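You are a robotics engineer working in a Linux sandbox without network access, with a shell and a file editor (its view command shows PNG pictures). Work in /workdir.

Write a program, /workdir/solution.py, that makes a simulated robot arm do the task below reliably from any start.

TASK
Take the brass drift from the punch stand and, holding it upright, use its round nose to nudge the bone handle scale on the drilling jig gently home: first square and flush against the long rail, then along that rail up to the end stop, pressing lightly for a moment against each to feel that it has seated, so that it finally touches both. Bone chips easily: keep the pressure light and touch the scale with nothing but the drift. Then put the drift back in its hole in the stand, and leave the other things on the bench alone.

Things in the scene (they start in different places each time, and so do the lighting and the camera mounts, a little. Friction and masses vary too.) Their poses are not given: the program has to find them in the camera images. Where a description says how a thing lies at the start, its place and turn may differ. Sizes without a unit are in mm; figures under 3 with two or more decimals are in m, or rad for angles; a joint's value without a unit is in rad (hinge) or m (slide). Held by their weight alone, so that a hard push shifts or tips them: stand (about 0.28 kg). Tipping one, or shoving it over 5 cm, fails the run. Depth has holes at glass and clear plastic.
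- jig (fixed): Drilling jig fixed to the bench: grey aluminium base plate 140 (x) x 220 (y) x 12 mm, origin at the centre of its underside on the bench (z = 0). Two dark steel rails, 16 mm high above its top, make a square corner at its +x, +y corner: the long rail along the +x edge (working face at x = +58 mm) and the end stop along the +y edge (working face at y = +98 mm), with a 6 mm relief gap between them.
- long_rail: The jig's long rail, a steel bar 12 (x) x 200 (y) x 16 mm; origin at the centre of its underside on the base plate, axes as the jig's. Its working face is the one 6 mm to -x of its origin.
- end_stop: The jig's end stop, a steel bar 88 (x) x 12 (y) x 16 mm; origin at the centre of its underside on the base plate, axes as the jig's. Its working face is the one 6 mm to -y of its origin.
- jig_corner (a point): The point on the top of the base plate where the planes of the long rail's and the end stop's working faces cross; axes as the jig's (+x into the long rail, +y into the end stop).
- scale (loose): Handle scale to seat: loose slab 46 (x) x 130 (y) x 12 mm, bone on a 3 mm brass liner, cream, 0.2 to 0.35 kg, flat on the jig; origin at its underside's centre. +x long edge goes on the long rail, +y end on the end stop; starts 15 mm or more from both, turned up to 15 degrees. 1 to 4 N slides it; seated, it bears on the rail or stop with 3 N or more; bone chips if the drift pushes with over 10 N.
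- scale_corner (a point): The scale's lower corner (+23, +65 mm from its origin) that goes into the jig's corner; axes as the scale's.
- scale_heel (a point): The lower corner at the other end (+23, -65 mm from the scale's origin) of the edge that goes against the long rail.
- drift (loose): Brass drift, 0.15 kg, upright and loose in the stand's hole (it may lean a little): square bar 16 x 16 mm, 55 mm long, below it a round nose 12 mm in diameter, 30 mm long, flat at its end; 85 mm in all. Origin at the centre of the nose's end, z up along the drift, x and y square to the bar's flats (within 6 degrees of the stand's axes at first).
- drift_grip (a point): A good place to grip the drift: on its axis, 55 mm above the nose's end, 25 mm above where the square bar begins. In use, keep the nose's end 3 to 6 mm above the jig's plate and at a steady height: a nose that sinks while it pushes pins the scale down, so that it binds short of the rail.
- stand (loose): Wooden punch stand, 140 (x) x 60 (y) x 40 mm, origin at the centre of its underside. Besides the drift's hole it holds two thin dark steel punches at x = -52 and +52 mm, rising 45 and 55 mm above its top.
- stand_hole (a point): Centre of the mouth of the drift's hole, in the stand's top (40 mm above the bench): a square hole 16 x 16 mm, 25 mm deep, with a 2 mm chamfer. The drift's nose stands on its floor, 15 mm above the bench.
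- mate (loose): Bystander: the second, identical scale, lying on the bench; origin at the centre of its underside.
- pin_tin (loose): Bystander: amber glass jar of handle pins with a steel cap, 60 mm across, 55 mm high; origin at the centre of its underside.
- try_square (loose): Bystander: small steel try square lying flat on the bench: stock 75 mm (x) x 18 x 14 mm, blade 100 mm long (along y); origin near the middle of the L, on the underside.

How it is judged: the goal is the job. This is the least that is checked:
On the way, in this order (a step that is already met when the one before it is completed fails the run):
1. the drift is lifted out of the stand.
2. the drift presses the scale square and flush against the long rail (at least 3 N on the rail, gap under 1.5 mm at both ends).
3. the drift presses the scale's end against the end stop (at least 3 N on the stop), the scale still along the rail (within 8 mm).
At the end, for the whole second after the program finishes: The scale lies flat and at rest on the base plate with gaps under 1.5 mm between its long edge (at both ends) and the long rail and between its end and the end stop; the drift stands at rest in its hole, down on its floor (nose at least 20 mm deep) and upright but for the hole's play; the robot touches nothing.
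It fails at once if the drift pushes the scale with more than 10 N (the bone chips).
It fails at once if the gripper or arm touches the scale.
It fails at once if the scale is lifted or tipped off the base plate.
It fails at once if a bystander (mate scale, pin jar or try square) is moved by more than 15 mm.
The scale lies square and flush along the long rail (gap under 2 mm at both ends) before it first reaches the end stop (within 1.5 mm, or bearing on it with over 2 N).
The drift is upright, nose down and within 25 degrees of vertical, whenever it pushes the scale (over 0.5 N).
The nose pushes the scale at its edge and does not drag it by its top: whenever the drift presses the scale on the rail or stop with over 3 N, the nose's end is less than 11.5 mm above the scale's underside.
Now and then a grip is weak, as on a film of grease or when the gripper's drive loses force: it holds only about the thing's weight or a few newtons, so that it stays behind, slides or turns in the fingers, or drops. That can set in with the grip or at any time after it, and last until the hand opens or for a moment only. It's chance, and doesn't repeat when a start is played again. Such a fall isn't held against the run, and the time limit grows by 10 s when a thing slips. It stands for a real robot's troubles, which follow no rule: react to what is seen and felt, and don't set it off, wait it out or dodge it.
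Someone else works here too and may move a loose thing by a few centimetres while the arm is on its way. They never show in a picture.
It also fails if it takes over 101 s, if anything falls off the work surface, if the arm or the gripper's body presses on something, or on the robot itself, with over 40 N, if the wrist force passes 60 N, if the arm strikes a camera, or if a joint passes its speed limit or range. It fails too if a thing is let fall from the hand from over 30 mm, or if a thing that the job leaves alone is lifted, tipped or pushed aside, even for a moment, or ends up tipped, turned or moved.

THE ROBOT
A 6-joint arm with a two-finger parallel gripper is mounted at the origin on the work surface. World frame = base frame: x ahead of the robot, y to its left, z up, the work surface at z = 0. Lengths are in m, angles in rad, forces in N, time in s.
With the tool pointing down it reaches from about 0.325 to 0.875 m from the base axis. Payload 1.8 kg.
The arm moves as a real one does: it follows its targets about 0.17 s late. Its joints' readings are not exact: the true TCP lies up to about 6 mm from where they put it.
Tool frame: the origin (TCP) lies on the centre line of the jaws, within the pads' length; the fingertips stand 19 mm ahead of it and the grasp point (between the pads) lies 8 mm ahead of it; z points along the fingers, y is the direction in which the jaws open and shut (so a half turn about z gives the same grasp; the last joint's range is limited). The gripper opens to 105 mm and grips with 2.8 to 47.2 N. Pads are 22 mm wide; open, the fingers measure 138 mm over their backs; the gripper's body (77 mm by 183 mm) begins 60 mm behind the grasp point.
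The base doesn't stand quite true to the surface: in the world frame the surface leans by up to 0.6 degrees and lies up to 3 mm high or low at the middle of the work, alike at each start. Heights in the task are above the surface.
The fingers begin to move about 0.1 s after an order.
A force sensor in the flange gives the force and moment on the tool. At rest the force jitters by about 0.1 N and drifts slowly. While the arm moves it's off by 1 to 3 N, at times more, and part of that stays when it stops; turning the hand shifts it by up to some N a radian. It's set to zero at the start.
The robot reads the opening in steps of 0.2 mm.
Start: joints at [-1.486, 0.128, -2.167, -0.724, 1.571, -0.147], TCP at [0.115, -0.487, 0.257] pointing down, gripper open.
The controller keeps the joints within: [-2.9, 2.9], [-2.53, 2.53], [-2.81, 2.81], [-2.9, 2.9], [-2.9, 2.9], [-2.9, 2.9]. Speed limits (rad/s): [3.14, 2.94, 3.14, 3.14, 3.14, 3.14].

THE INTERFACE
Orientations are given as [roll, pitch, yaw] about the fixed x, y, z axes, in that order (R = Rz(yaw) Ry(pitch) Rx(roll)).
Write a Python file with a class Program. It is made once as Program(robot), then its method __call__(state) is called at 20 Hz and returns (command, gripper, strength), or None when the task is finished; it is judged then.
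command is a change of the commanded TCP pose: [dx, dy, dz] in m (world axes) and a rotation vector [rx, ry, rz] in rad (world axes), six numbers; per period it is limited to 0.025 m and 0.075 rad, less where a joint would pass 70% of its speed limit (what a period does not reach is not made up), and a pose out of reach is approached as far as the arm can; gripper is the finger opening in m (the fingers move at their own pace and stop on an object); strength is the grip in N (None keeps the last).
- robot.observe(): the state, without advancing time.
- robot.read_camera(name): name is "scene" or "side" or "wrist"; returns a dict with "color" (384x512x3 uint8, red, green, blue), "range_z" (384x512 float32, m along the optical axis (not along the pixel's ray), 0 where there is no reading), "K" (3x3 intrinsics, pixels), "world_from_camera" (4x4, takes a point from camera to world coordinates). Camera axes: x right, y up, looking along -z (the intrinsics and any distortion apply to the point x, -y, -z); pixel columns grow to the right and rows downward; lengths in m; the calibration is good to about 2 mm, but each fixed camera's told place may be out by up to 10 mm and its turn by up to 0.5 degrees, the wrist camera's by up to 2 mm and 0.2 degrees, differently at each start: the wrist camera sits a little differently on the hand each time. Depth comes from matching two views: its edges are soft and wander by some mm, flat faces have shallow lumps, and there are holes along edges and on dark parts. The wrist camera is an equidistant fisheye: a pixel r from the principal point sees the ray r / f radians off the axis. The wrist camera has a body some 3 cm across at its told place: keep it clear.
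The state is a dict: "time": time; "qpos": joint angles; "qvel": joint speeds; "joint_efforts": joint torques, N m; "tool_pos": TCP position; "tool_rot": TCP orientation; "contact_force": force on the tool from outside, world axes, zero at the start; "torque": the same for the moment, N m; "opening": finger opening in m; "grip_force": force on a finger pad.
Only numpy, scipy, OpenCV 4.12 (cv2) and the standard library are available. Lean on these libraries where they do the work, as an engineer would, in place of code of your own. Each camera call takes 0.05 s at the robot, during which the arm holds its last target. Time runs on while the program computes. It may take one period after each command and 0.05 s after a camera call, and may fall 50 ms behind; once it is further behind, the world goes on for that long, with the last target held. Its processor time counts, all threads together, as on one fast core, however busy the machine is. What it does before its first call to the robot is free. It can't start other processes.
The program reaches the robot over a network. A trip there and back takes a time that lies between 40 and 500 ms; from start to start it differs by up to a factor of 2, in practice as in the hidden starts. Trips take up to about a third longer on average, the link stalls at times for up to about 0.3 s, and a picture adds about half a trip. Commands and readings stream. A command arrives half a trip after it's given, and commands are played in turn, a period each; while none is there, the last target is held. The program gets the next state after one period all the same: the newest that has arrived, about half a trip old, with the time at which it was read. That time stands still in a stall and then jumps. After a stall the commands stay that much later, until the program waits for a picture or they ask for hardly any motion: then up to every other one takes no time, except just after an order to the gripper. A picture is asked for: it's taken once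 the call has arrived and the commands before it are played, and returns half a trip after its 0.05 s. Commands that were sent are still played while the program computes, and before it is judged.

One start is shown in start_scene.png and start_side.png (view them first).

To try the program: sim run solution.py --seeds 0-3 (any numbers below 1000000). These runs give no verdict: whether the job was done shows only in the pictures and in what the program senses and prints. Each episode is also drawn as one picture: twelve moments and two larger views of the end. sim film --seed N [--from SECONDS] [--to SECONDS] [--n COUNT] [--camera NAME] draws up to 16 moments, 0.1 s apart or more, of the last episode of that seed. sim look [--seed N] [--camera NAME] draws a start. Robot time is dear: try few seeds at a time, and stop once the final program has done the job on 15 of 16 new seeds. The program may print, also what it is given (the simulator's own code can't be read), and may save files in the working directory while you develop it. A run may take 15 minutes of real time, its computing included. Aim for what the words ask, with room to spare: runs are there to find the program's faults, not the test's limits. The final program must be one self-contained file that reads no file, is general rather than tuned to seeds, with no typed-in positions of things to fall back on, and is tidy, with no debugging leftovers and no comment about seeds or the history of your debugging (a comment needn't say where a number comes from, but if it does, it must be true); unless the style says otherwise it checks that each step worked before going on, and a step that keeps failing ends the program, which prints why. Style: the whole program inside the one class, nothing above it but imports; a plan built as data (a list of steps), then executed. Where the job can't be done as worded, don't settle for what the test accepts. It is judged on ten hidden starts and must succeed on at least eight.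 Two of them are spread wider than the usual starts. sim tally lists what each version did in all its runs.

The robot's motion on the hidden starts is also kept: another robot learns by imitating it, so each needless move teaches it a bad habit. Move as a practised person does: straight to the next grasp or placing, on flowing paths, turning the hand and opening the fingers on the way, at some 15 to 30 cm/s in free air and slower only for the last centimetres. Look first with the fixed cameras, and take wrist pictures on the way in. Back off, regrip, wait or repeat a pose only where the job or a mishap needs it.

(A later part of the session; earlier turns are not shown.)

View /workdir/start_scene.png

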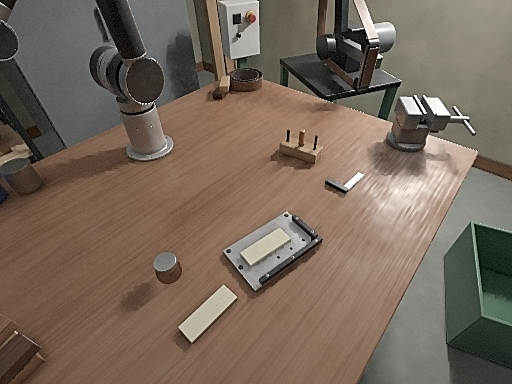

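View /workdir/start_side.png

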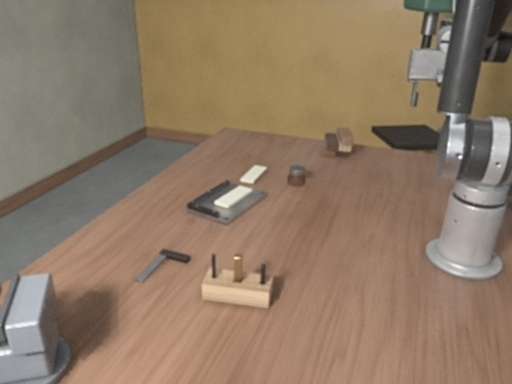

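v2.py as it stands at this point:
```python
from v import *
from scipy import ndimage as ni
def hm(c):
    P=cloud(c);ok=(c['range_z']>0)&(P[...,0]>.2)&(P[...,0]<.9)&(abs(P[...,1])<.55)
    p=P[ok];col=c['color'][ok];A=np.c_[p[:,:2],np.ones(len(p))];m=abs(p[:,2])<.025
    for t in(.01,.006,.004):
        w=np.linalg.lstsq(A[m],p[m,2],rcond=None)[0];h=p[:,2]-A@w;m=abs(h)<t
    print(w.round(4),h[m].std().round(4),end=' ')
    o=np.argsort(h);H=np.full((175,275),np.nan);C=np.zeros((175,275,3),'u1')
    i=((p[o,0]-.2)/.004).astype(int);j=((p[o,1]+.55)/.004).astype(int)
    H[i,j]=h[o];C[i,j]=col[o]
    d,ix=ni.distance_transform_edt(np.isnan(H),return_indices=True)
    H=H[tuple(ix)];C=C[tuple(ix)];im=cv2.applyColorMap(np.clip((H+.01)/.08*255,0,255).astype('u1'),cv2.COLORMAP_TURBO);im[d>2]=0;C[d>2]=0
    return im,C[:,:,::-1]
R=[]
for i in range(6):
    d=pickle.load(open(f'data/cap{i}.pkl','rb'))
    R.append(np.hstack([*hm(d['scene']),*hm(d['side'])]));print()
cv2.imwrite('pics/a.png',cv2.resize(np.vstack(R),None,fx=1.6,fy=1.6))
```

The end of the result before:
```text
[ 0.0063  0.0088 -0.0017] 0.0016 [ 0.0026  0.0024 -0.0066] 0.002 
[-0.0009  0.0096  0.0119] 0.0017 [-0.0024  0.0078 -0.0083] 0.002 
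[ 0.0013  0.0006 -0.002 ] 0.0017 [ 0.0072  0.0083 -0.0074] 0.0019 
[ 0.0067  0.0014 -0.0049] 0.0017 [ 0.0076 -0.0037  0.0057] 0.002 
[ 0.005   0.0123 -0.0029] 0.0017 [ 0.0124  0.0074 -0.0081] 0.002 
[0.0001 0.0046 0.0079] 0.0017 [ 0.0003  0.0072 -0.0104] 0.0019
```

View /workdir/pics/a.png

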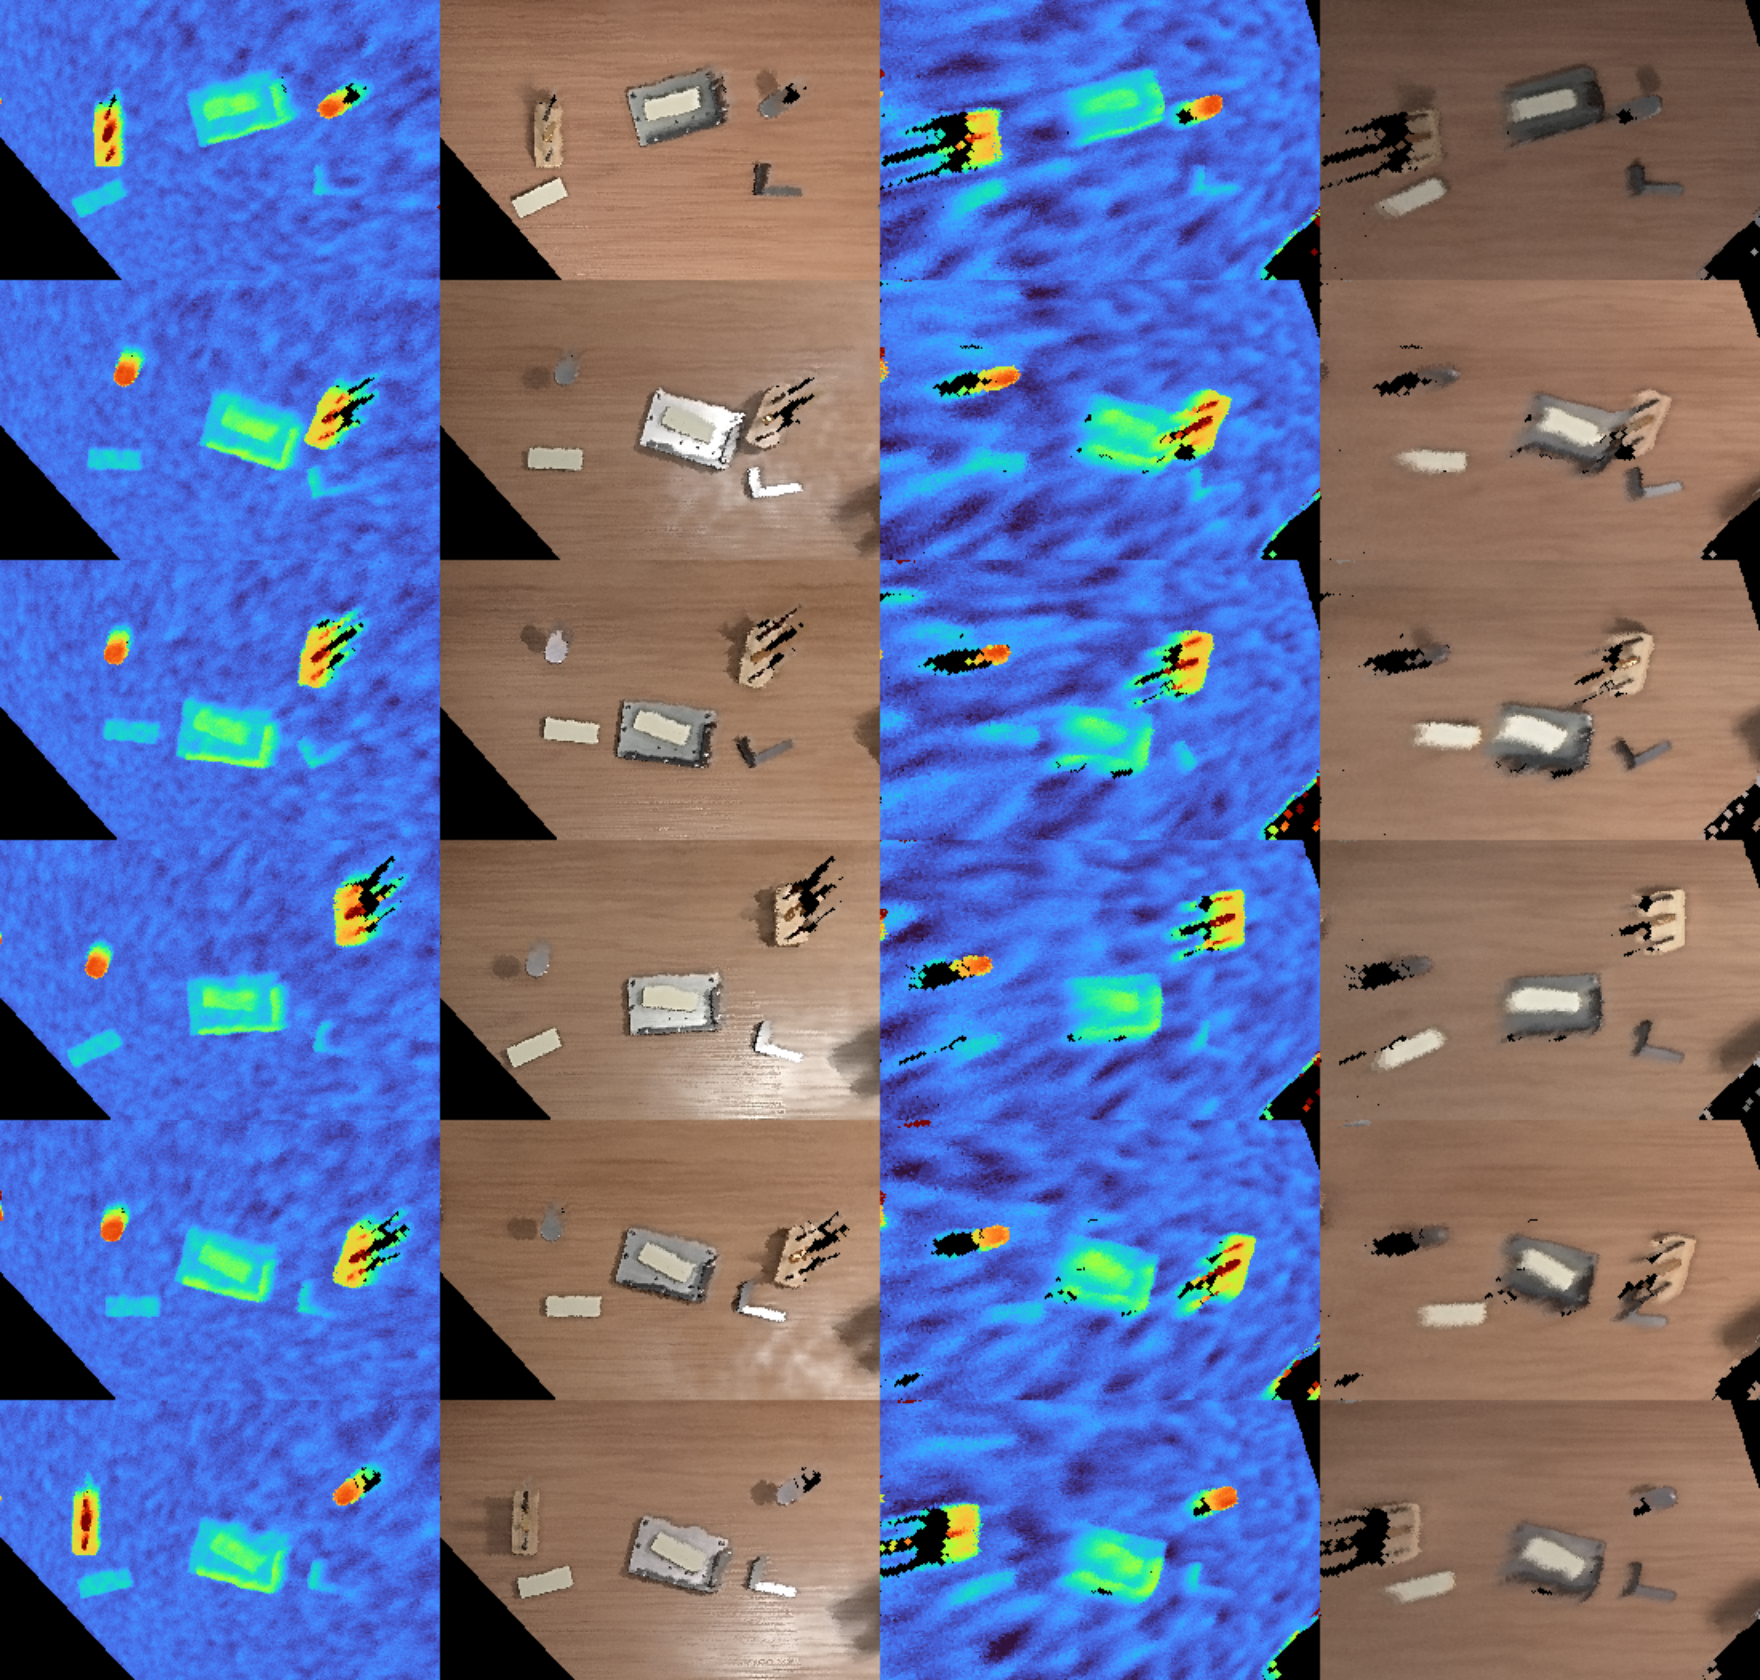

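```bash
cd /workdir; cat > base.py <<'E'
import numpy as np, cv2, pickle, os, time
from scipy import ndimage as ni
from scipy.spatial.transform import Rotation as Rot
def cloud(c, fish=False):
    K=c['K'];z=c['range_z'];v,u=np.mgrid[:384,:512]
    x=(u-K[0,2])/K[0,0];y=(v-K[1,2])/K[1,1]
    if fish:
        r=np.hypot(x,y)+1e-9;s=np.tan(r)/r;x=x*s;y=y*s
    P=np.stack([x*z,-y*z,-z],-1);T=c['world_from_camera']
    return P@T[:3,:3].T+T[:3,3]
def coarse(c):
    P=cloud(c);ok=(c['range_z']>0)&(P[...,0]>.15)&(P[...,0]<.9)&(abs(P[...,1])<.6)
    p=P[ok];A=np.c_[p[:,:2],np.ones(len(p))];m=abs(p[:,2])<.025
    for t in(.01,.006,.004):
        w=np.linalg.lstsq(A[m],p[m,2],rcond=None)[0];h=p[:,2]-A@w;m=abs(h)<t
    S=.005;H=np.full((151,241),-1,'f4')
    np.maximum.at(H,(((p[:,0]-.15)/S+.5).astype(int),((p[:,1]+.6)/S+.5).astype(int)),h)
    d,ix=ni.distance_transform_edt(H==-1,return_indices=True);H=np.clip(H[tuple(ix)],0,.06)*(d<3)
    H=H.astype('f4');out=[]
    for boxes,half,yaws in (([(0,0,.07,.11,.012),(-.005,0,.025,.06,.022),(.064,0,.008,.1,.026),(.008,.104,.044,.008,.026)],(.085,.125),np.arange(-180,180,6)),([(0,0,.07,.03,.04),(0,0,.055,.008,.055)],(.09,.05),np.arange(-90,90,6))):
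        n=int(np.hypot(*half)/S);gx,gy=np.mgrid[-n:n+1,-n:n+1]*S;best=(-1e9,)
        for a in np.radians(yaws):
            x=gx*np.cos(a)+gy*np.sin(a);y=-gx*np.sin(a)+gy*np.cos(a);M=np.zeros(x.shape,'f4')
            for cx,cy,hx,hy,z in boxes: M[(abs(x-cx)<=hx)&(abs(y-cy)<=hy)]=z
            W=(abs(x)<half[0])&(abs(y)<half[1]);M=(M-M[W].mean())*W;M/=np.linalg.norm(M)
            sc=cv2.filter2D(np.minimum(H,boxes[-1][-1]),-1,M.astype('f4'),borderType=cv2.BORDER_CONSTANT)
            if len(out): pass
            i,j=np.unravel_index(sc.argmax(),sc.shape)
            if sc[i,j]>best[0]:best=(sc[i,j],.15+i*S,-.6+j*S,a)
        out.append(best)
    return out
if __name__=='__main__':
    for i in range(12):
        d=pickle.load(open(f'data/cap{i}.pkl','rb'));t=time.time();print(i,np.round(coarse(d['scene']),3).tolist(),time.time()-t)
E
python3 base.py
```

```text
0 [[0.244, 0.47, 0.04, 0.209], [0.445, 0.545, -0.28, 0.105]] 0.18485426902770996
1 [[0.261, 0.575, 0.075, -0.314], [0.455, 0.395, -0.57, -0.105]] 0.17316293716430664
2 [[0.266, 0.42, 0.285, -1.885], [0.369, 0.405, -0.57, -0.105]] 0.1714785099029541
3 [[0.248, 0.61, 0.035, 0.105], [0.502, 0.4, -0.58, 0.105]] 0.17078328132629395
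4 [[0.263, 0.565, 0.015, -0.209], [0.535, 0.4, -0.57, -0.105]] 0.17144250869750977
5 [[0.25, 0.59, 0.045, -0.314], [0.469, 0.515, -0.335, -0.105]] 0.17126226425170898
6 [[0.235, 0.46, 0.12, -0.209], [0.479, 0.535, -0.355, -0.209]] 0.17299771308898926
7 [[0.266, 0.565, -0.015, 0.209], [0.429, 0.41, -0.57, -0.105]] 0.17028522491455078
8 [[0.246, 0.525, -0.045, 0.209], [0.365, 0.5, 0.225, -0.314]] 0.17037034034729004
9 [[0.248, 0.525, 0.08, -0.105], [0.451, 0.41, -0.575, -0.105]] 0.1698777675628662
10 [[0.226, 0.54, -0.04, -0.209], [0.477, 0.41, -0.34, -0.105]] 0.17426848411560059
11 [[0.269, 0.59, -0.075, -0.314], [0.449, 0.595, -0.3, 0.0]] 0.17060470581054688
```

```bash
cd /workdir; python3 - <<'E'
s=open('base.py').read()
s=s.replace("np.clip(H[tuple(ix)],0,.06)*(d<3)","np.clip(H[tuple(ix)],0,.09);V=(d<1.5).astype('f4')")
a=s.index("            W=(abs(x)");b=s.index("            i,j=")
s=s[:a]+"""            W=((abs(x)<half[0])&(abs(y)<half[1])).astype('f4')
            f=lambda a,k:cv2.filter2D(a,-1,k,borderType=cv2.BORDER_CONSTANT)
            sc=(2*f(H*V,M)*2-2*f(V,M*M)-f(H*H*V,W))/(M*M).sum()
"""+s[b:]
s=s.replace("(2*f(H*V,M)*2-2*f(V,M*M)-f(H*H*V,W))/(M*M).sum()","1-(f(H*H*V,W)-2*f(H*V,M)+f(V,M*M)+.4*f(1-V,M*M)+.4*((M*M).sum()-f(V*0+1,M*M)))/(M*M).sum()")
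s=s.replace("            if sc[i,j]>best[0]:best=(sc[i,j],.15+i*S,-.6+j*S,a)\n        out.append(best)","            allsc=np.maximum(allsc,sc)\n            if sc[i,j]>best[0]:best=(sc[i,j],.15+i*S,-.6+j*S,a)\n        X,Y=np.mgrid[:151,:241];far=np.hypot(.15+X*S-best[1],-.6+Y*S-best[2])>.1\n        out.append(best+(allsc[far].max(),))").replace("best=(-1e9,)","best=(-1e9,);allsc=-9")
open('base.py','w').write(s)
E
python3 base.py
```

```text
0 [[0.835, 0.47, 0.04, 0.209, 0.6], [0.84, 0.545, -0.28, 0.0, 0.699]] 0.7807900905609131
1 [[0.837, 0.575, 0.075, -0.314, 0.6], [0.719, 0.55, 0.265, -0.419, 0.656]] 0.7556524276733398
2 [[0.818, 0.635, 0.015, -0.105, 0.6], [0.691, 0.445, 0.24, 0.0, 0.671]] 0.7543096542358398
3 [[0.846, 0.61, 0.035, 0.0, 0.6], [0.718, 0.39, 0.325, 0.0, 0.646]] 0.7421107292175293
4 [[0.854, 0.565, 0.015, -0.209, 0.6], [0.671, 0.545, 0.345, 0.0, 0.658]] 0.7351639270782471
5 [[0.826, 0.59, 0.045, -0.314, 0.6], [0.844, 0.515, -0.335, 0.0, 0.719]] 0.7385292053222656
6 [[0.818, 0.46, 0.12, -0.209, 0.6], [0.76, 0.535, -0.355, -0.209, 0.736]] 0.7374954223632812
7 [[0.859, 0.565, -0.015, 0.209, 0.6], [0.68, 0.41, 0.175, 0.0, 0.67]] 0.7436513900756836
8 [[0.808, 0.525, -0.045, 0.209, 0.6], [0.689, 0.495, 0.23, -0.314, 0.66]] 0.7684452533721924
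9 [[0.844, 0.525, 0.085, 0.0, 0.6], [0.698, 0.42, 0.315, 0.314, 0.661]] 0.7719898223876953
10 [[0.785, 0.54, -0.04, -0.209, 0.6], [0.765, 0.405, -0.34, 0.0, 0.693]] 0.7847647666931152
11 [[0.854, 0.59, -0.075, -0.314, 0.6], [0.826, 0.595, -0.3, 0.0, 0.679]] 0.7541320323944092
```

```bash
cd /workdir; cat > exp1.py <<'E'
import sys; sys.path.insert(0,'/workdir')
E
sed '/^if __name__/,$d' base.py > exp1.py; cat >> exp1.py <<'E'
def RZ(a): return Rot.from_euler('xyz',[np.pi,0,a])
class Program:
    def __init__(s, robot):
        s.r=robot; s.g=None; s.log=[]; s.pics=[]; s.open=.05; s.str=45
    def __call__(s, st):
        s.st=st
        if s.g is None:
            s.p=st['tool_pos'].copy(); s.R=Rot.from_euler('xyz',st['tool_rot']); s.g=s.run()
        s.log.append((dict(st),s.p.copy()))
        c=next(s.g,None)
        if c is None:
            i=len([f for f in os.listdir('data') if f.startswith('e')])
            pickle.dump((s.log,s.pics),open('data/e%d.pkl'%i,'wb'));print('saved',i); return None
        return c,s.open,s.str
    def to(s,p,R):
        c=np.r_[p-s.p,(R*s.R.inv()).as_rotvec()];s.p=np.array(p);s.R=R;return c
    def move(s,p,R,T):
        p0,R0=s.p,s.R;rv=(R*R0.inv()).as_rotvec();n=int(T*20)
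        for k in range(1,n+1):
            u=k/n;u=u*u*(3-2*u);yield s.to(p0+(np.array(p)-p0)*u,Rot.from_rotvec(rv*u)*R0)
    def wait(s,T):
        for k in range(int(T*20)): yield np.zeros(6)
    def pic(s,tag):
        c=s.r.read_camera('wrist');s.pics.append((tag,c,s.r.observe(),s.p.copy(),s.R));return c
    def run(s):
        c=s.r.read_camera('scene');s.pics.append(('scene',c,s.st,s.p,s.R));J,S=coarse(c)
        yield from s.move([S[1],S[2],.16],RZ(S[3]),3.5)
        s.pic('s_moving');yield from s.wait(.6);c=s.pic('s160')
        P=cloud(c,1);m=(np.hypot(P[...,0]-S[1],P[...,1]-S[2])<.032)&(P[...,2]>.088)&(P[...,2]<.11)&(c['range_z']>0)
        t=np.median(P[m],0);print(t,m.sum(),S)
        yield from s.move([t[0],t[1],.13],RZ(S[3]),.5);yield from s.wait(.5);s.pic('s130')
        yield from s.move([t[0],t[1],t[2]-.022],RZ(S[3]),1);yield from s.wait(.5);s.pic('open')
        s.open=0;yield from s.wait(1.2);s.pic('shut')
        yield from s.move([t[0],t[1],.125],RZ(S[3]),1);yield from s.wait(.4);s.pic('lift')
        yield from s.move([t[0],t[1],.17],RZ(S[3]),.6)
        u=np.array([np.cos(J[3]),np.sin(J[3])]);q=np.array(J[1:3])-u*.055
        yield from s.move([*q,.14],RZ(J[3]),2);s.pic('j_moving');yield from s.wait(.6);s.pic('j140')
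        yield from s.move([*q,.105],RZ(J[3]),.7);yield from s.wait(.6);s.pic('j105')
E
sim run exp1.py --seeds 0-2
cat > sheet.py <<'E'
import pickle,sys,cv2,numpy as np
from base import cloud
log,pics=pickle.load(open(sys.argv[1],'rb'));ims=[]
for p in pics:
    if p[0] not in sys.argv[2:]: continue
    c=p[1];P=cloud(c,1);h=cv2.applyColorMap(np.clip((P[...,2]+.01)/.12*255,0,255).astype('u1'),cv2.COLORMAP_TURBO);h[c['range_z']==0]=0
    ims.append(np.vstack([c['color'][:,:,::-1],h]))
cv2.imwrite('pics/a.png',np.hstack(ims))
E
python3 sheet.py data/e0.pkl s_moving s130 shut lift; ls pics
```

View /workdir/pics/a.png

```text
seed 0: ran (18.36 s, 0.9 s of it while the program computed)
  peaks (forces smoothed over 0.04 s; joint_speed as a share of its limit): {'wrist_N': 5.32, 'joint_speed': 0.34}
  printed:
    [0.55083034 0.26731169 0.09983632] 494 (np.float32(0.71878356), np.float64(0.55), np.float64(0.265), np.float64(-0.4188790204786391), np.float32(0.6559403))
    saved 1
seed 1: ran (17.79 s, 0.91 s of it while the program computed)
  peaks (forces smoothed over 0.04 s; joint_speed as a share of its limit): {'wrist_N': 5.24, 'joint_speed': 0.16}
  printed:
    [ 0.54144969 -0.27815759  0.09591556] 424 (np.float32(0.8396215), np.float64(0.545), np.float64(-0.27999999999999997), np.float64(0.0), np.float32(0.6988958))
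    saved 0
seed 2: ran (18.74 s, 0.84 s of it while the program computed)
  peaks (forces smoothed over 0.04 s; joint_speed as a share of its limit): {'wrist_N': 5.6, 'joint_speed': 0.39}
  printed:
    [0.54675532 0.32896566 0.09654845] 518 (np.float32(0.6713686), np.float64(0.545), np.float64(0.3450000000000001), np.float64(0.0), np.float32(0.6577124))
    saved 2
seed 0 drawn, picture: /workdir/pics/film_15_0.png
seed 1 drawn, picture: /workdir/pics/film_15_1.png
seed 2 drawn, picture: /workdir/pics/film_15_2.png
3 run
a.png
b.png
c.png
film_15_0.png
film_15_1.png
film_15_2.png
```

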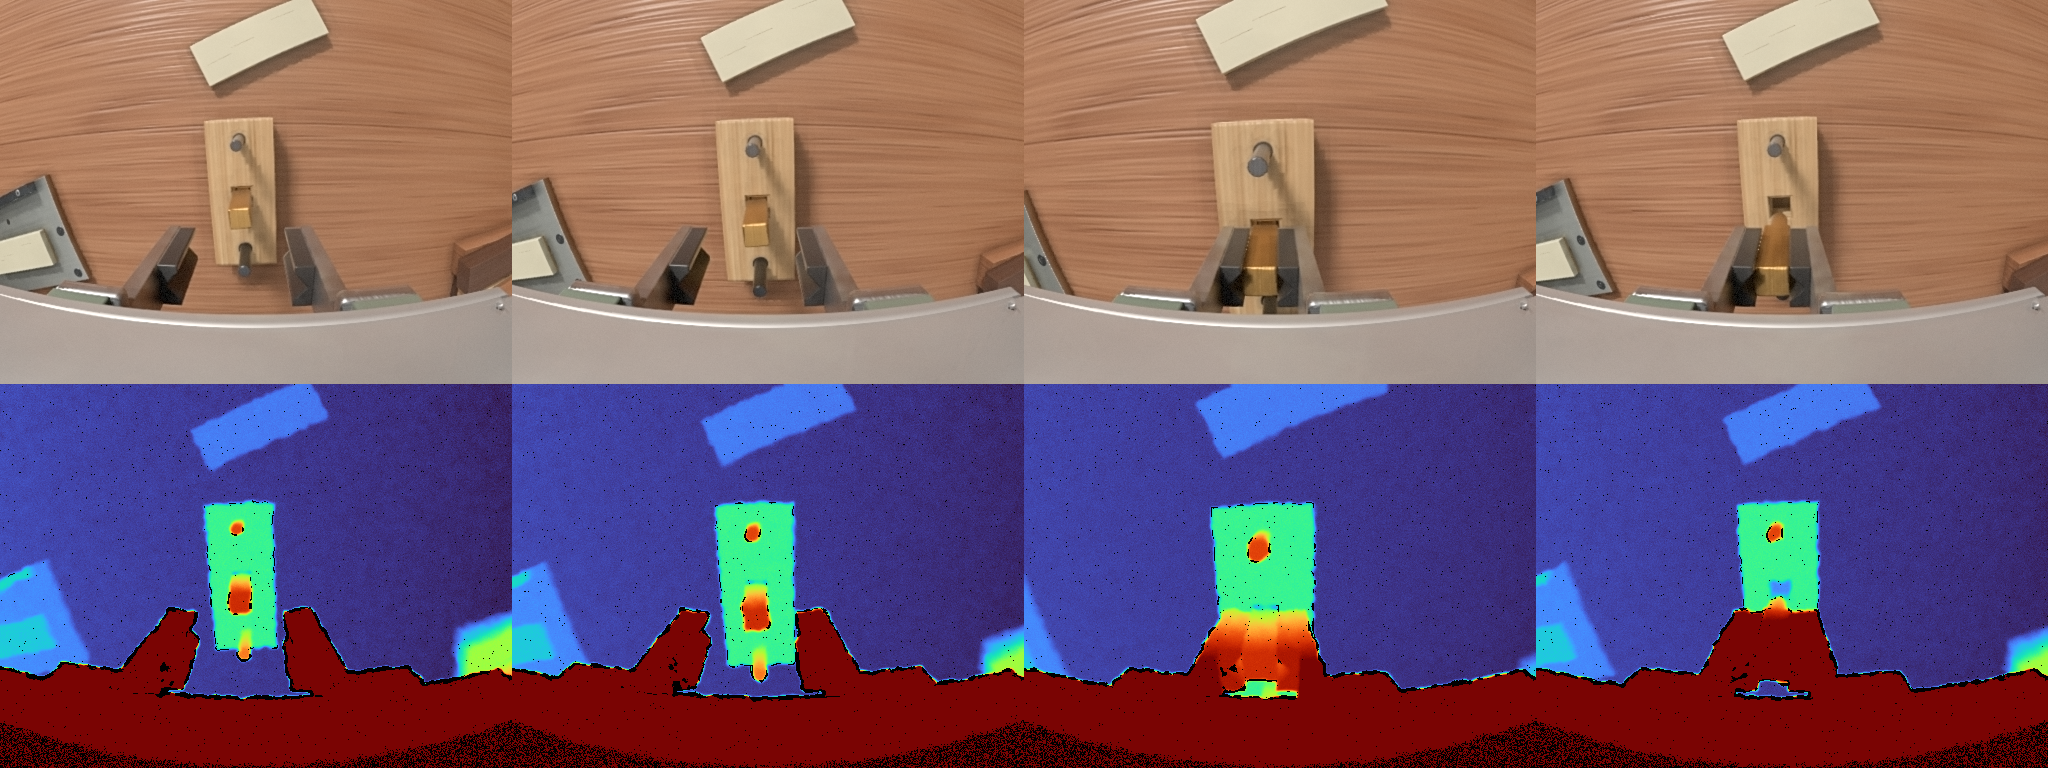

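```bash
cd /workdir; python3 - <<'E'
import pickle,cv2,numpy as np
from base import *
np.set_printoptions(precision=4,suppress=True,linewidth=200)
ims=[]
for e in range(3):
    log,pics=pickle.load(open(f'data/e{e}.pkl','rb'))
    for p in pics[1:]:
        c=p[1];st=p[2];R=Rot.from_euler('xyz',st['tool_rot']);T=c['world_from_camera']
        P=cloud(c,1);ok=(c['range_z']>0)&(abs(P[...,2])<.009);q=P[ok];A=np.c_[q[:,:2]-p[3][:2],np.ones(len(q))];m=np.ones(len(q),bool)
        for t in (.004,.002,.002):
            w=np.linalg.lstsq(A[m],q[m,2],rcond=None)[0];h=q[:,2]-A@w;m=abs(h)<t
        print(p[0],round(st['time'],2),'err',(st['tool_pos']-p[3])*1e3,'cam',R.inv().apply(T[:3,3]-st['tool_pos'])*1e3,np.degrees((R.inv()*Rot.from_matrix(T[:3,:3])).as_euler('xyz')),'plane',w*1e3,round(h[m].std()*1e3,2),st['opening'],st['grip_force'])
        if p[0] in('j140','j105'):
            h=cv2.applyColorMap(np.clip((P[...,2]+.005)/.06*255,0,255).astype('u1'),cv2.COLORMAP_TURBO);h[c['range_z']==0]=0
            ims.append(np.vstack([c['color'][:320,90:420,::-1],h[:320,90:420]]))
cv2.imwrite('pics/a.png',np.hstack(ims))
log,pics=pickle.load(open(f'data/e1.pkl','rb'))
for st,p in log[::4]: print(round(st['time'],2),((st['tool_pos']-p)*1e3).round(1),st['contact_force'].round(2),st['torque'].round(3),round(st['opening'],4),round(st['grip_force'],1))
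E
```

View /workdir/pics/a.png

```text
s_moving 4.75 err [-1.0631 -1.0467  1.0927] cam [  68.6632    8.4676 -135.5847] [164.9842  -0.0459  90.3738] plane [-0.6522  9.84   -3.4813] 0.75 0.050049 0.0
s160 5.52 err [ 0.0774 -0.6066  1.2405] cam [  70.7347    7.0286 -135.0565] [164.9732  -0.0517  90.009 ] plane [-0.6881  9.7933 -3.493 ] 0.75 0.050049 0.0
s130 6.72 err [ 0.3087 -0.0133  0.5179] cam [  70.7673    7.0424 -135.1027] [164.976   -0.0512  90.0081] plane [-0.7311  9.8229 -3.485 ] 0.73 0.050049 0.0
open 8.42 err [ 0.3037 -0.1707  1.2024] cam [  70.7383    7.0397 -135.0779] [164.9754  -0.0501  90.0089] plane [-0.7496  9.8296 -3.4897] 0.69 0.050049 0.0
shut 9.81 err [ 0.4616 -0.2799  1.1404] cam [  70.736     7.0333 -135.0563] [164.9734  -0.0513  90.009 ] plane [-0.6082  9.8582 -3.4896] 0.68 0.015678 44.95017170906067
lift 11.38 err [-0.4568 -0.847   0.429 ] cam [  70.6717    6.9856 -134.9786] [164.9664  -0.0585  90.0094] plane [-0.6675  9.8107 -3.4847] 0.72 0.015678 44.95071351528168
j_moving 14.17 err [ 1.4737 -3.3806  1.4879] cam [  71.6167   11.9844 -135.4176] [164.9575  -0.0557  90.2171] plane [-2.4883  7.4298 -1.6145] 0.74 0.015678 44.950586557388306
j140 14.95 err [ 0.2069 -0.4956  1.376 ] cam [  70.7476    7.054  -135.0795] [164.9761  -0.0516  90.0113] plane [-2.5039  7.2741 -1.6478] 0.74 0.015678 44.95063662528992
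j105 16.45 err [ 0.2616 -0.6111  1.443 ] cam [  70.7477    7.0229 -135.0767] [164.976   -0.0521  90.008 ] plane [-2.5628  7.3252 -1.6266] 0.71 0.015678 44.950602650642395
s_moving 4.83 err [-1.7621 -2.1721  2.8053] cam [  69.4419   12.5595 -137.4612] [165.0871  -0.2229  90.2721] plane [-0.9026  7.7704  1.8017] 0.74 0.050049 0.0
s160 5.68 err [ 0.0573 -0.5482  0.9151] cam [  70.7342    7.0381 -135.1047] [164.9782  -0.0535  90.009 ] plane [-0.8812  7.691   1.707 ] 0.74 0.050049 0.0
s130 6.94 err [ 0.0542 -0.5102  0.5186] cam [  70.8093    6.9789 -135.1435] [164.9806  -0.0552  90.0101] plane [-0.8294  7.5974  1.4133] 0.72 0.050049 0.0
open 8.69 err [ 0.1602 -0.4886  1.2325] cam [  70.7357    7.0258 -135.0727] [164.9757  -0.0507  90.008 ] plane [-0.8131  7.6     0.8983] 0.69 0.050049 0.0
shut 10.13 err [ 0.335  -0.4453  1.1529] cam [  70.7392    7.0136 -135.0864] [164.9754  -0.0528  90.0082] plane [-0.7807  7.5816  0.8921] 0.68 0.015678 44.83018219470978
lift 11.77 err [-0.171  -0.6174  0.493 ] cam [  70.6676    7.0758 -134.967 ] [164.966   -0.0418  90.0069] plane [-0.846   7.6395  1.3566] 0.72 0.015678 44.83278751373291
j_moving 14.62 err [0.2642 0.3048 1.0557] cam [  70.3144    4.4407 -135.5101] [164.9713  -0.0491  90.1036] plane [-1.0553  9.4547  1.2788] 0.74 0.015678 44.83274281024933
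j140 15.46 err [ 0.0315 -0.3465  0.8856] cam [  70.7351    7.0187 -135.0804] [164.9756  -0.052   90.0073] plane [-1.1484  9.5037  1.305 ] 0.74 0.015678 44.832866191864014
j105 17.01 err [ 0.2982 -1.0594  1.1607] cam [  70.7425    7.0319 -135.081 ] [164.9753  -0.0518  90.0097] plane [-1.2063  9.5625  0.991 ] 0.72 0.015678 44.83302712440491
s_moving 4.96 err [-0.9403 -1.1886  2.3462] cam [  66.2358   14.0897 -138.7714] [165.2606  -0.1893  90.5468] plane [-1.918   2.5686 -2.9766] 0.75 0.050049 0.0
s160 5.82 err [ 0.0697 -0.6038  0.9332] cam [  70.7443    7.0426 -135.0868] [164.9764  -0.0528  90.0103] plane [-1.9305  2.5051 -2.976 ] 0.74 0.050049 0.0
s130 7.06 err [ 0.001  -0.5489  0.537 ] cam [  70.7531    6.9508 -135.1156] [164.9781  -0.0519  90.0037] plane [-1.8365  2.6165 -2.8872] 0.72 0.050049 0.0
open 8.88 err [ 0.1365 -0.5853  1.1982] cam [  70.7369    7.0099 -135.0671] [164.9754  -0.0509  90.008 ] plane [-2.0431  2.6321 -2.7111] 0.69 0.050049 0.0
shut 10.36 err [ 0.2411 -0.3328  1.1105] cam [  70.7547    7.0248 -135.0972] [164.9783  -0.0507  90.0087] plane [-1.9254  2.5028 -2.7281] 0.69 0.017889000000000002 44.99826494604349
lift 12.05 err [-0.2359 -0.561   0.4788] cam [  70.65      7.0629 -134.9459] [164.9609  -0.0464  90.0074] plane [-1.9687  2.6266 -2.8664] 0.72 0.017889000000000002 44.99611470848322
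j_moving 14.93 err [0.5236 0.8792 1.9951] cam [  70.3987    1.9167 -135.3584] [164.9442  -0.0498  89.8208] plane [-1.42    5.602  -3.3325] 0.74 0.017889000000000002 44.99597009271383
j140 15.81 err [ 0.2808 -0.3088  1.9048] cam [  70.7461    7.0129 -135.0832] [164.9757  -0.0515  90.0076] plane [-1.4886  5.7441 -3.3221] 0.74 0.017889000000000002 44.99614432454109
j105 17.37 err [ 0.197  -1.0337  1.167 ] cam [  70.7477    7.0344 -135.0741] [164.9758  -0.0496  90.0099] plane [-1.4273  5.7243 -3.1933] 0.71 0.017889000000000002 44.99620087444782
0.0 [0. 0. 0.] [0. 0. 0.] [-0.    -0.001  0.001] 0.1053 0.0
1.27 [-4.1 -7.1  0.9] [ 0.11 -0.13  0.07] [0.007 0.003 0.008] 0.1053 0.0
1.46 [-15.7 -27.2   3.8] [-0.51 -0.37 -0.89] [-0.023  0.046  0.008] 0.0816 0.0
1.68 [-24.9 -43.3   6.5] [-0.85 -0.51 -0.08] [-0.008  0.029 -0.005] 0.0513 0.0
1.88 [-32.4 -57.1   8.7] [-0.66 -0.23 -0.03] [-0.     0.023 -0.008] 0.05 0.0
2.08 [-39.5 -69.7  10.5] [-1.01 -0.28 -0.34] [-0.018  0.054 -0.004] 0.05 0.0
2.28 [-43.9 -77.9  11.7] [-0.82  0.71  0.3 ] [-0.001  0.061  0.009] 0.05 0.0
2.48 [-49.  -87.4  13.3] [-2.45 -0.51 -0.42] [0.001 0.076 0.006] 0.05 0.0
2.67 [-53.3 -95.7  14.6] [-2.1   0.31 -0.54] [0.007 0.084 0.004] 0.05 0.0
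2.88 [-52.9 -96.3  16. ] [-2.88 -1.08 -0.07] [0.005 0.115 0.019] 0.05 0.0
3.08 [-52.6 -96.8  18.5] [-2.65  0.85  0.8 ] [-0.013  0.111  0.004] 0.05 0.0
3.28 [-55.8 -92.5  13.9] [-3.81 -0.73 -0.38] [0.003 0.148 0.003] 0.05 0.0
3.48 [-54.8 -90.9  14. ] [-4.49 -0.37 -0.63] [-0.01   0.159  0.017] 0.05 0.0
3.67 [-50.7 -83.7  13.1] [-5.98 -1.02 -0.24] [-0.015  0.183  0.035] 0.05 0.0
3.88 [-43.  -73.6  14.2] [-4.5  -0.55  0.63] [-0.018  0.178  0.032] 0.05 0.0
4.06 [-38.  -64.6  13.3] [-5.71 -1.46  0.93] [-0.014  0.212  0.03 ] 0.05 0.0
4.28 [-26.4 -43.8  10.7] [-6.23 -1.41 -0.32] [-0.035  0.215  0.036] 0.05 0.0
4.48 [-16.6 -26.4   8.5] [-6.64 -0.97 -0.45] [-0.038  0.205  0.056] 0.05 0.0
4.92 [-0.9 -1.1  1.7] [-6.46 -1.54  0.02] [-0.072  0.229  0.044] 0.05 0.0
5.12 [ 0.  -0.8  1.6] [-7.38 -1.97 -0.21] [-0.063  0.241  0.046] 0.05 0.0
5.33 [ 0.1 -0.6  1.2] [-6.72 -1.92 -0.18] [-0.07   0.236  0.035] 0.05 0.0
5.79 [-0.  -0.8  4. ] [-6.73 -2.26  0.32] [-0.063  0.242  0.04 ] 0.05 0.0
5.98 [-0.7 -2.  19.5] [-6.86 -1.77  0.69] [-0.049  0.221  0.046] 0.05 0.0
6.17 [ 0.6 -1.7 22.1] [-7.17 -1.87  0.89] [-0.061  0.22   0.035] 0.05 0.0
6.39 [ 1.3 -0.4  4.4] [-6.67 -2.15 -0.32] [-0.049  0.222  0.033] 0.05 0.0
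6.59 [ 0.5 -0.4  0.8] [-6.73 -1.52  0.  ] [-0.048  0.208  0.033] 0.05 0.0
7.04 [ 0.  -0.5  1.9] [-6.79 -1.32  0.24] [-0.051  0.231  0.031] 0.05 0.0
7.24 [ 0.1 -0.5 11.9] [-6.47 -1.38 -0.24] [-0.055  0.236  0.045] 0.05 0.0
7.44 [ 0.9 -0.3 23. ] [-6.97 -1.42  0.06] [-0.05   0.23   0.034] 0.05 0.0
7.65 [ 0.1 -0.5 21.8] [-6.97 -2.09  0.13] [-0.068  0.226  0.036] 0.05 0.0
7.84 [-0.1 -0.6 16.7] [-6.37 -1.67  0.38] [-0.054  0.221  0.034] 0.05 0.0
8.05 [-0.2 -0.6  5.3] [-6.53 -1.18 -0.45] [-0.05   0.214  0.035] 0.05 0.0
8.24 [-0.1 -0.6  1. ] [-6.84 -1.76  0.4 ] [-0.041  0.237  0.043] 0.05 0.0
8.44 [ 0.1 -0.5  1.2] [-7.12 -1.69  0.32] [-0.059  0.234  0.038] 0.05 0.0
8.88 [ 0.2 -0.5  1.2] [-6.83 -2.16  0.03] [-0.057  0.23   0.048] 0.05 0.0
9.08 [ 0.1 -0.5  1.2] [-7.05 -1.77  0.29] [-0.044  0.232  0.036] 0.0231 0.0
9.29 [ 0.2 -0.5  1.2] [-7.4  -2.19  4.45] [-0.136  0.433  0.046] 0.0157 44.8
9.45 [ 0.3 -0.4  1.2] [-7.58 -2.12  5.37] [-0.143  0.437  0.031] 0.0157 44.8
9.67 [ 0.3 -0.4  1.2] [-8.06 -2.29  5.45] [-0.144  0.459  0.044] 0.0157 44.8
9.88 [ 0.3 -0.4  1.1] [-7.57 -2.33  5.3 ] [-0.145  0.445  0.046] 0.0157 44.8
10.34 [ 0.3 -0.4 -3.8] [-7.59 -2.17  5.52] [-0.154  0.455  0.028] 0.0157 44.8
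10.53 [  0.3  -0.4 -15.4] [-7.66 -2.2   5.48] [-0.136  0.44   0.046] 0.0157 44.8
10.73 [ -1.2  -1.  -23.2] [-6.55 -2.18 -2.26] [-0.07   0.229  0.024] 0.0157 44.8
10.94 [ -0.9  -0.8 -17.2] [-6.34 -2.12 -1.92] [-0.055  0.232  0.044] 0.0157 44.8
11.12 [ -2.2  -1.3 -11.1] [-6.93 -2.1  -1.71] [-0.056  0.221  0.024] 0.0157 44.8
11.33 [-1.1 -0.9 -1.5] [-7.1  -1.86 -1.63] [-0.071  0.225  0.047] 0.0157 44.8
11.53 [-0.5 -0.7  0.2] [-6.99 -1.83 -1.39] [-0.062  0.244  0.032] 0.0157 44.8
11.97 [ -0.1  -0.6 -11.1] [-6.77 -1.5  -1.87] [-0.061  0.229  0.019] 0.0157 44.8
12.18 [ -0.6  -0.8 -27.4] [-6.62 -1.99 -2.7 ] [-0.067  0.219  0.026] 0.0157 44.8
12.38 [  0.3  -0.4 -18.5] [-6.89 -1.5  -2.27] [-0.055  0.206  0.033] 0.0157 44.8
12.56 [ 1.5  4.6 -0.8] [-6.73 -1.15 -1.24] [-0.048  0.216  0.05 ] 0.0157 44.8
12.78 [ 3.2 17.8  4.7] [-6.79 -1.57 -2.03] [-0.053  0.211  0.029] 0.0157 44.8
12.97 [ 3.1 29.1  5.2] [-6.3  -1.65 -1.38] [-0.033  0.215  0.039] 0.0157 44.8
13.15 [ 5.3 35.6  6.8] [-6.03 -1.85 -1.62] [-0.042  0.226  0.043] 0.0157 44.8
13.37 [ 6.1 36.4  7.3] [-6.73 -1.42 -1.78] [-0.052  0.227  0.04 ] 0.0157 44.8
13.54 [ 6.9 41.1  8.1] [-7.07 -1.09 -1.71] [-0.044  0.222  0.04 ] 0.0157 44.8
13.78 [ 5.9 34.7  7. ] [-7.21 -2.07 -0.74] [-0.059  0.235  0.037] 0.0157 44.8
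13.97 [ 5.1 29.4  6.1] [-8.07 -1.99  0.06] [-0.062  0.246  0.032] 0.0157 44.8
14.16 [ 4.  22.8  4.9] [-7.09 -1.66 -1.35] [-0.069  0.241  0.052] 0.0157 44.8
14.36 [ 2.  10.9  2.9] [-7.28 -2.44 -1.71] [-0.079  0.246  0.037] 0.0157 44.8
14.82 [ 0.1 -0.3  0.9] [-7.15 -2.   -1.53] [-0.053  0.235  0.05 ] 0.0157 44.8
15.02 [ 0.  -0.3  0.9] [-7.53 -2.25 -1.6 ] [-0.054  0.243  0.041] 0.0157 44.8
15.19 [ 0.  -0.3  0.9] [-7.1  -1.86 -1.68] [-0.071  0.235  0.052] 0.0157 44.8
15.64 [ 0.  -0.3  7.8] [-7.18 -2.32 -1.64] [-0.059  0.237  0.046] 0.0157 44.8
15.84 [ 1.4 -0.3 23.4] [-7.39 -1.99 -1.29] [-0.066  0.253  0.04 ] 0.0157 44.8
16.04 [ 0.9 -0.3 22. ] [-6.78 -3.06 -1.13] [-0.078  0.251  0.034] 0.0157 44.8
16.26 [-0.3 -1.   6. ] [-7.1  -2.47 -1.67] [-0.076  0.251  0.032] 0.0157 44.8
16.4 [-0.3 -1.1  1. ] [-7.84 -2.62 -1.68] [-0.066  0.244  0.057] 0.0157 44.8
16.66 [ 0.3 -1.1  1.2] [-7.16 -2.28 -1.42] [-0.072  0.259  0.053] 0.0157 44.8
```

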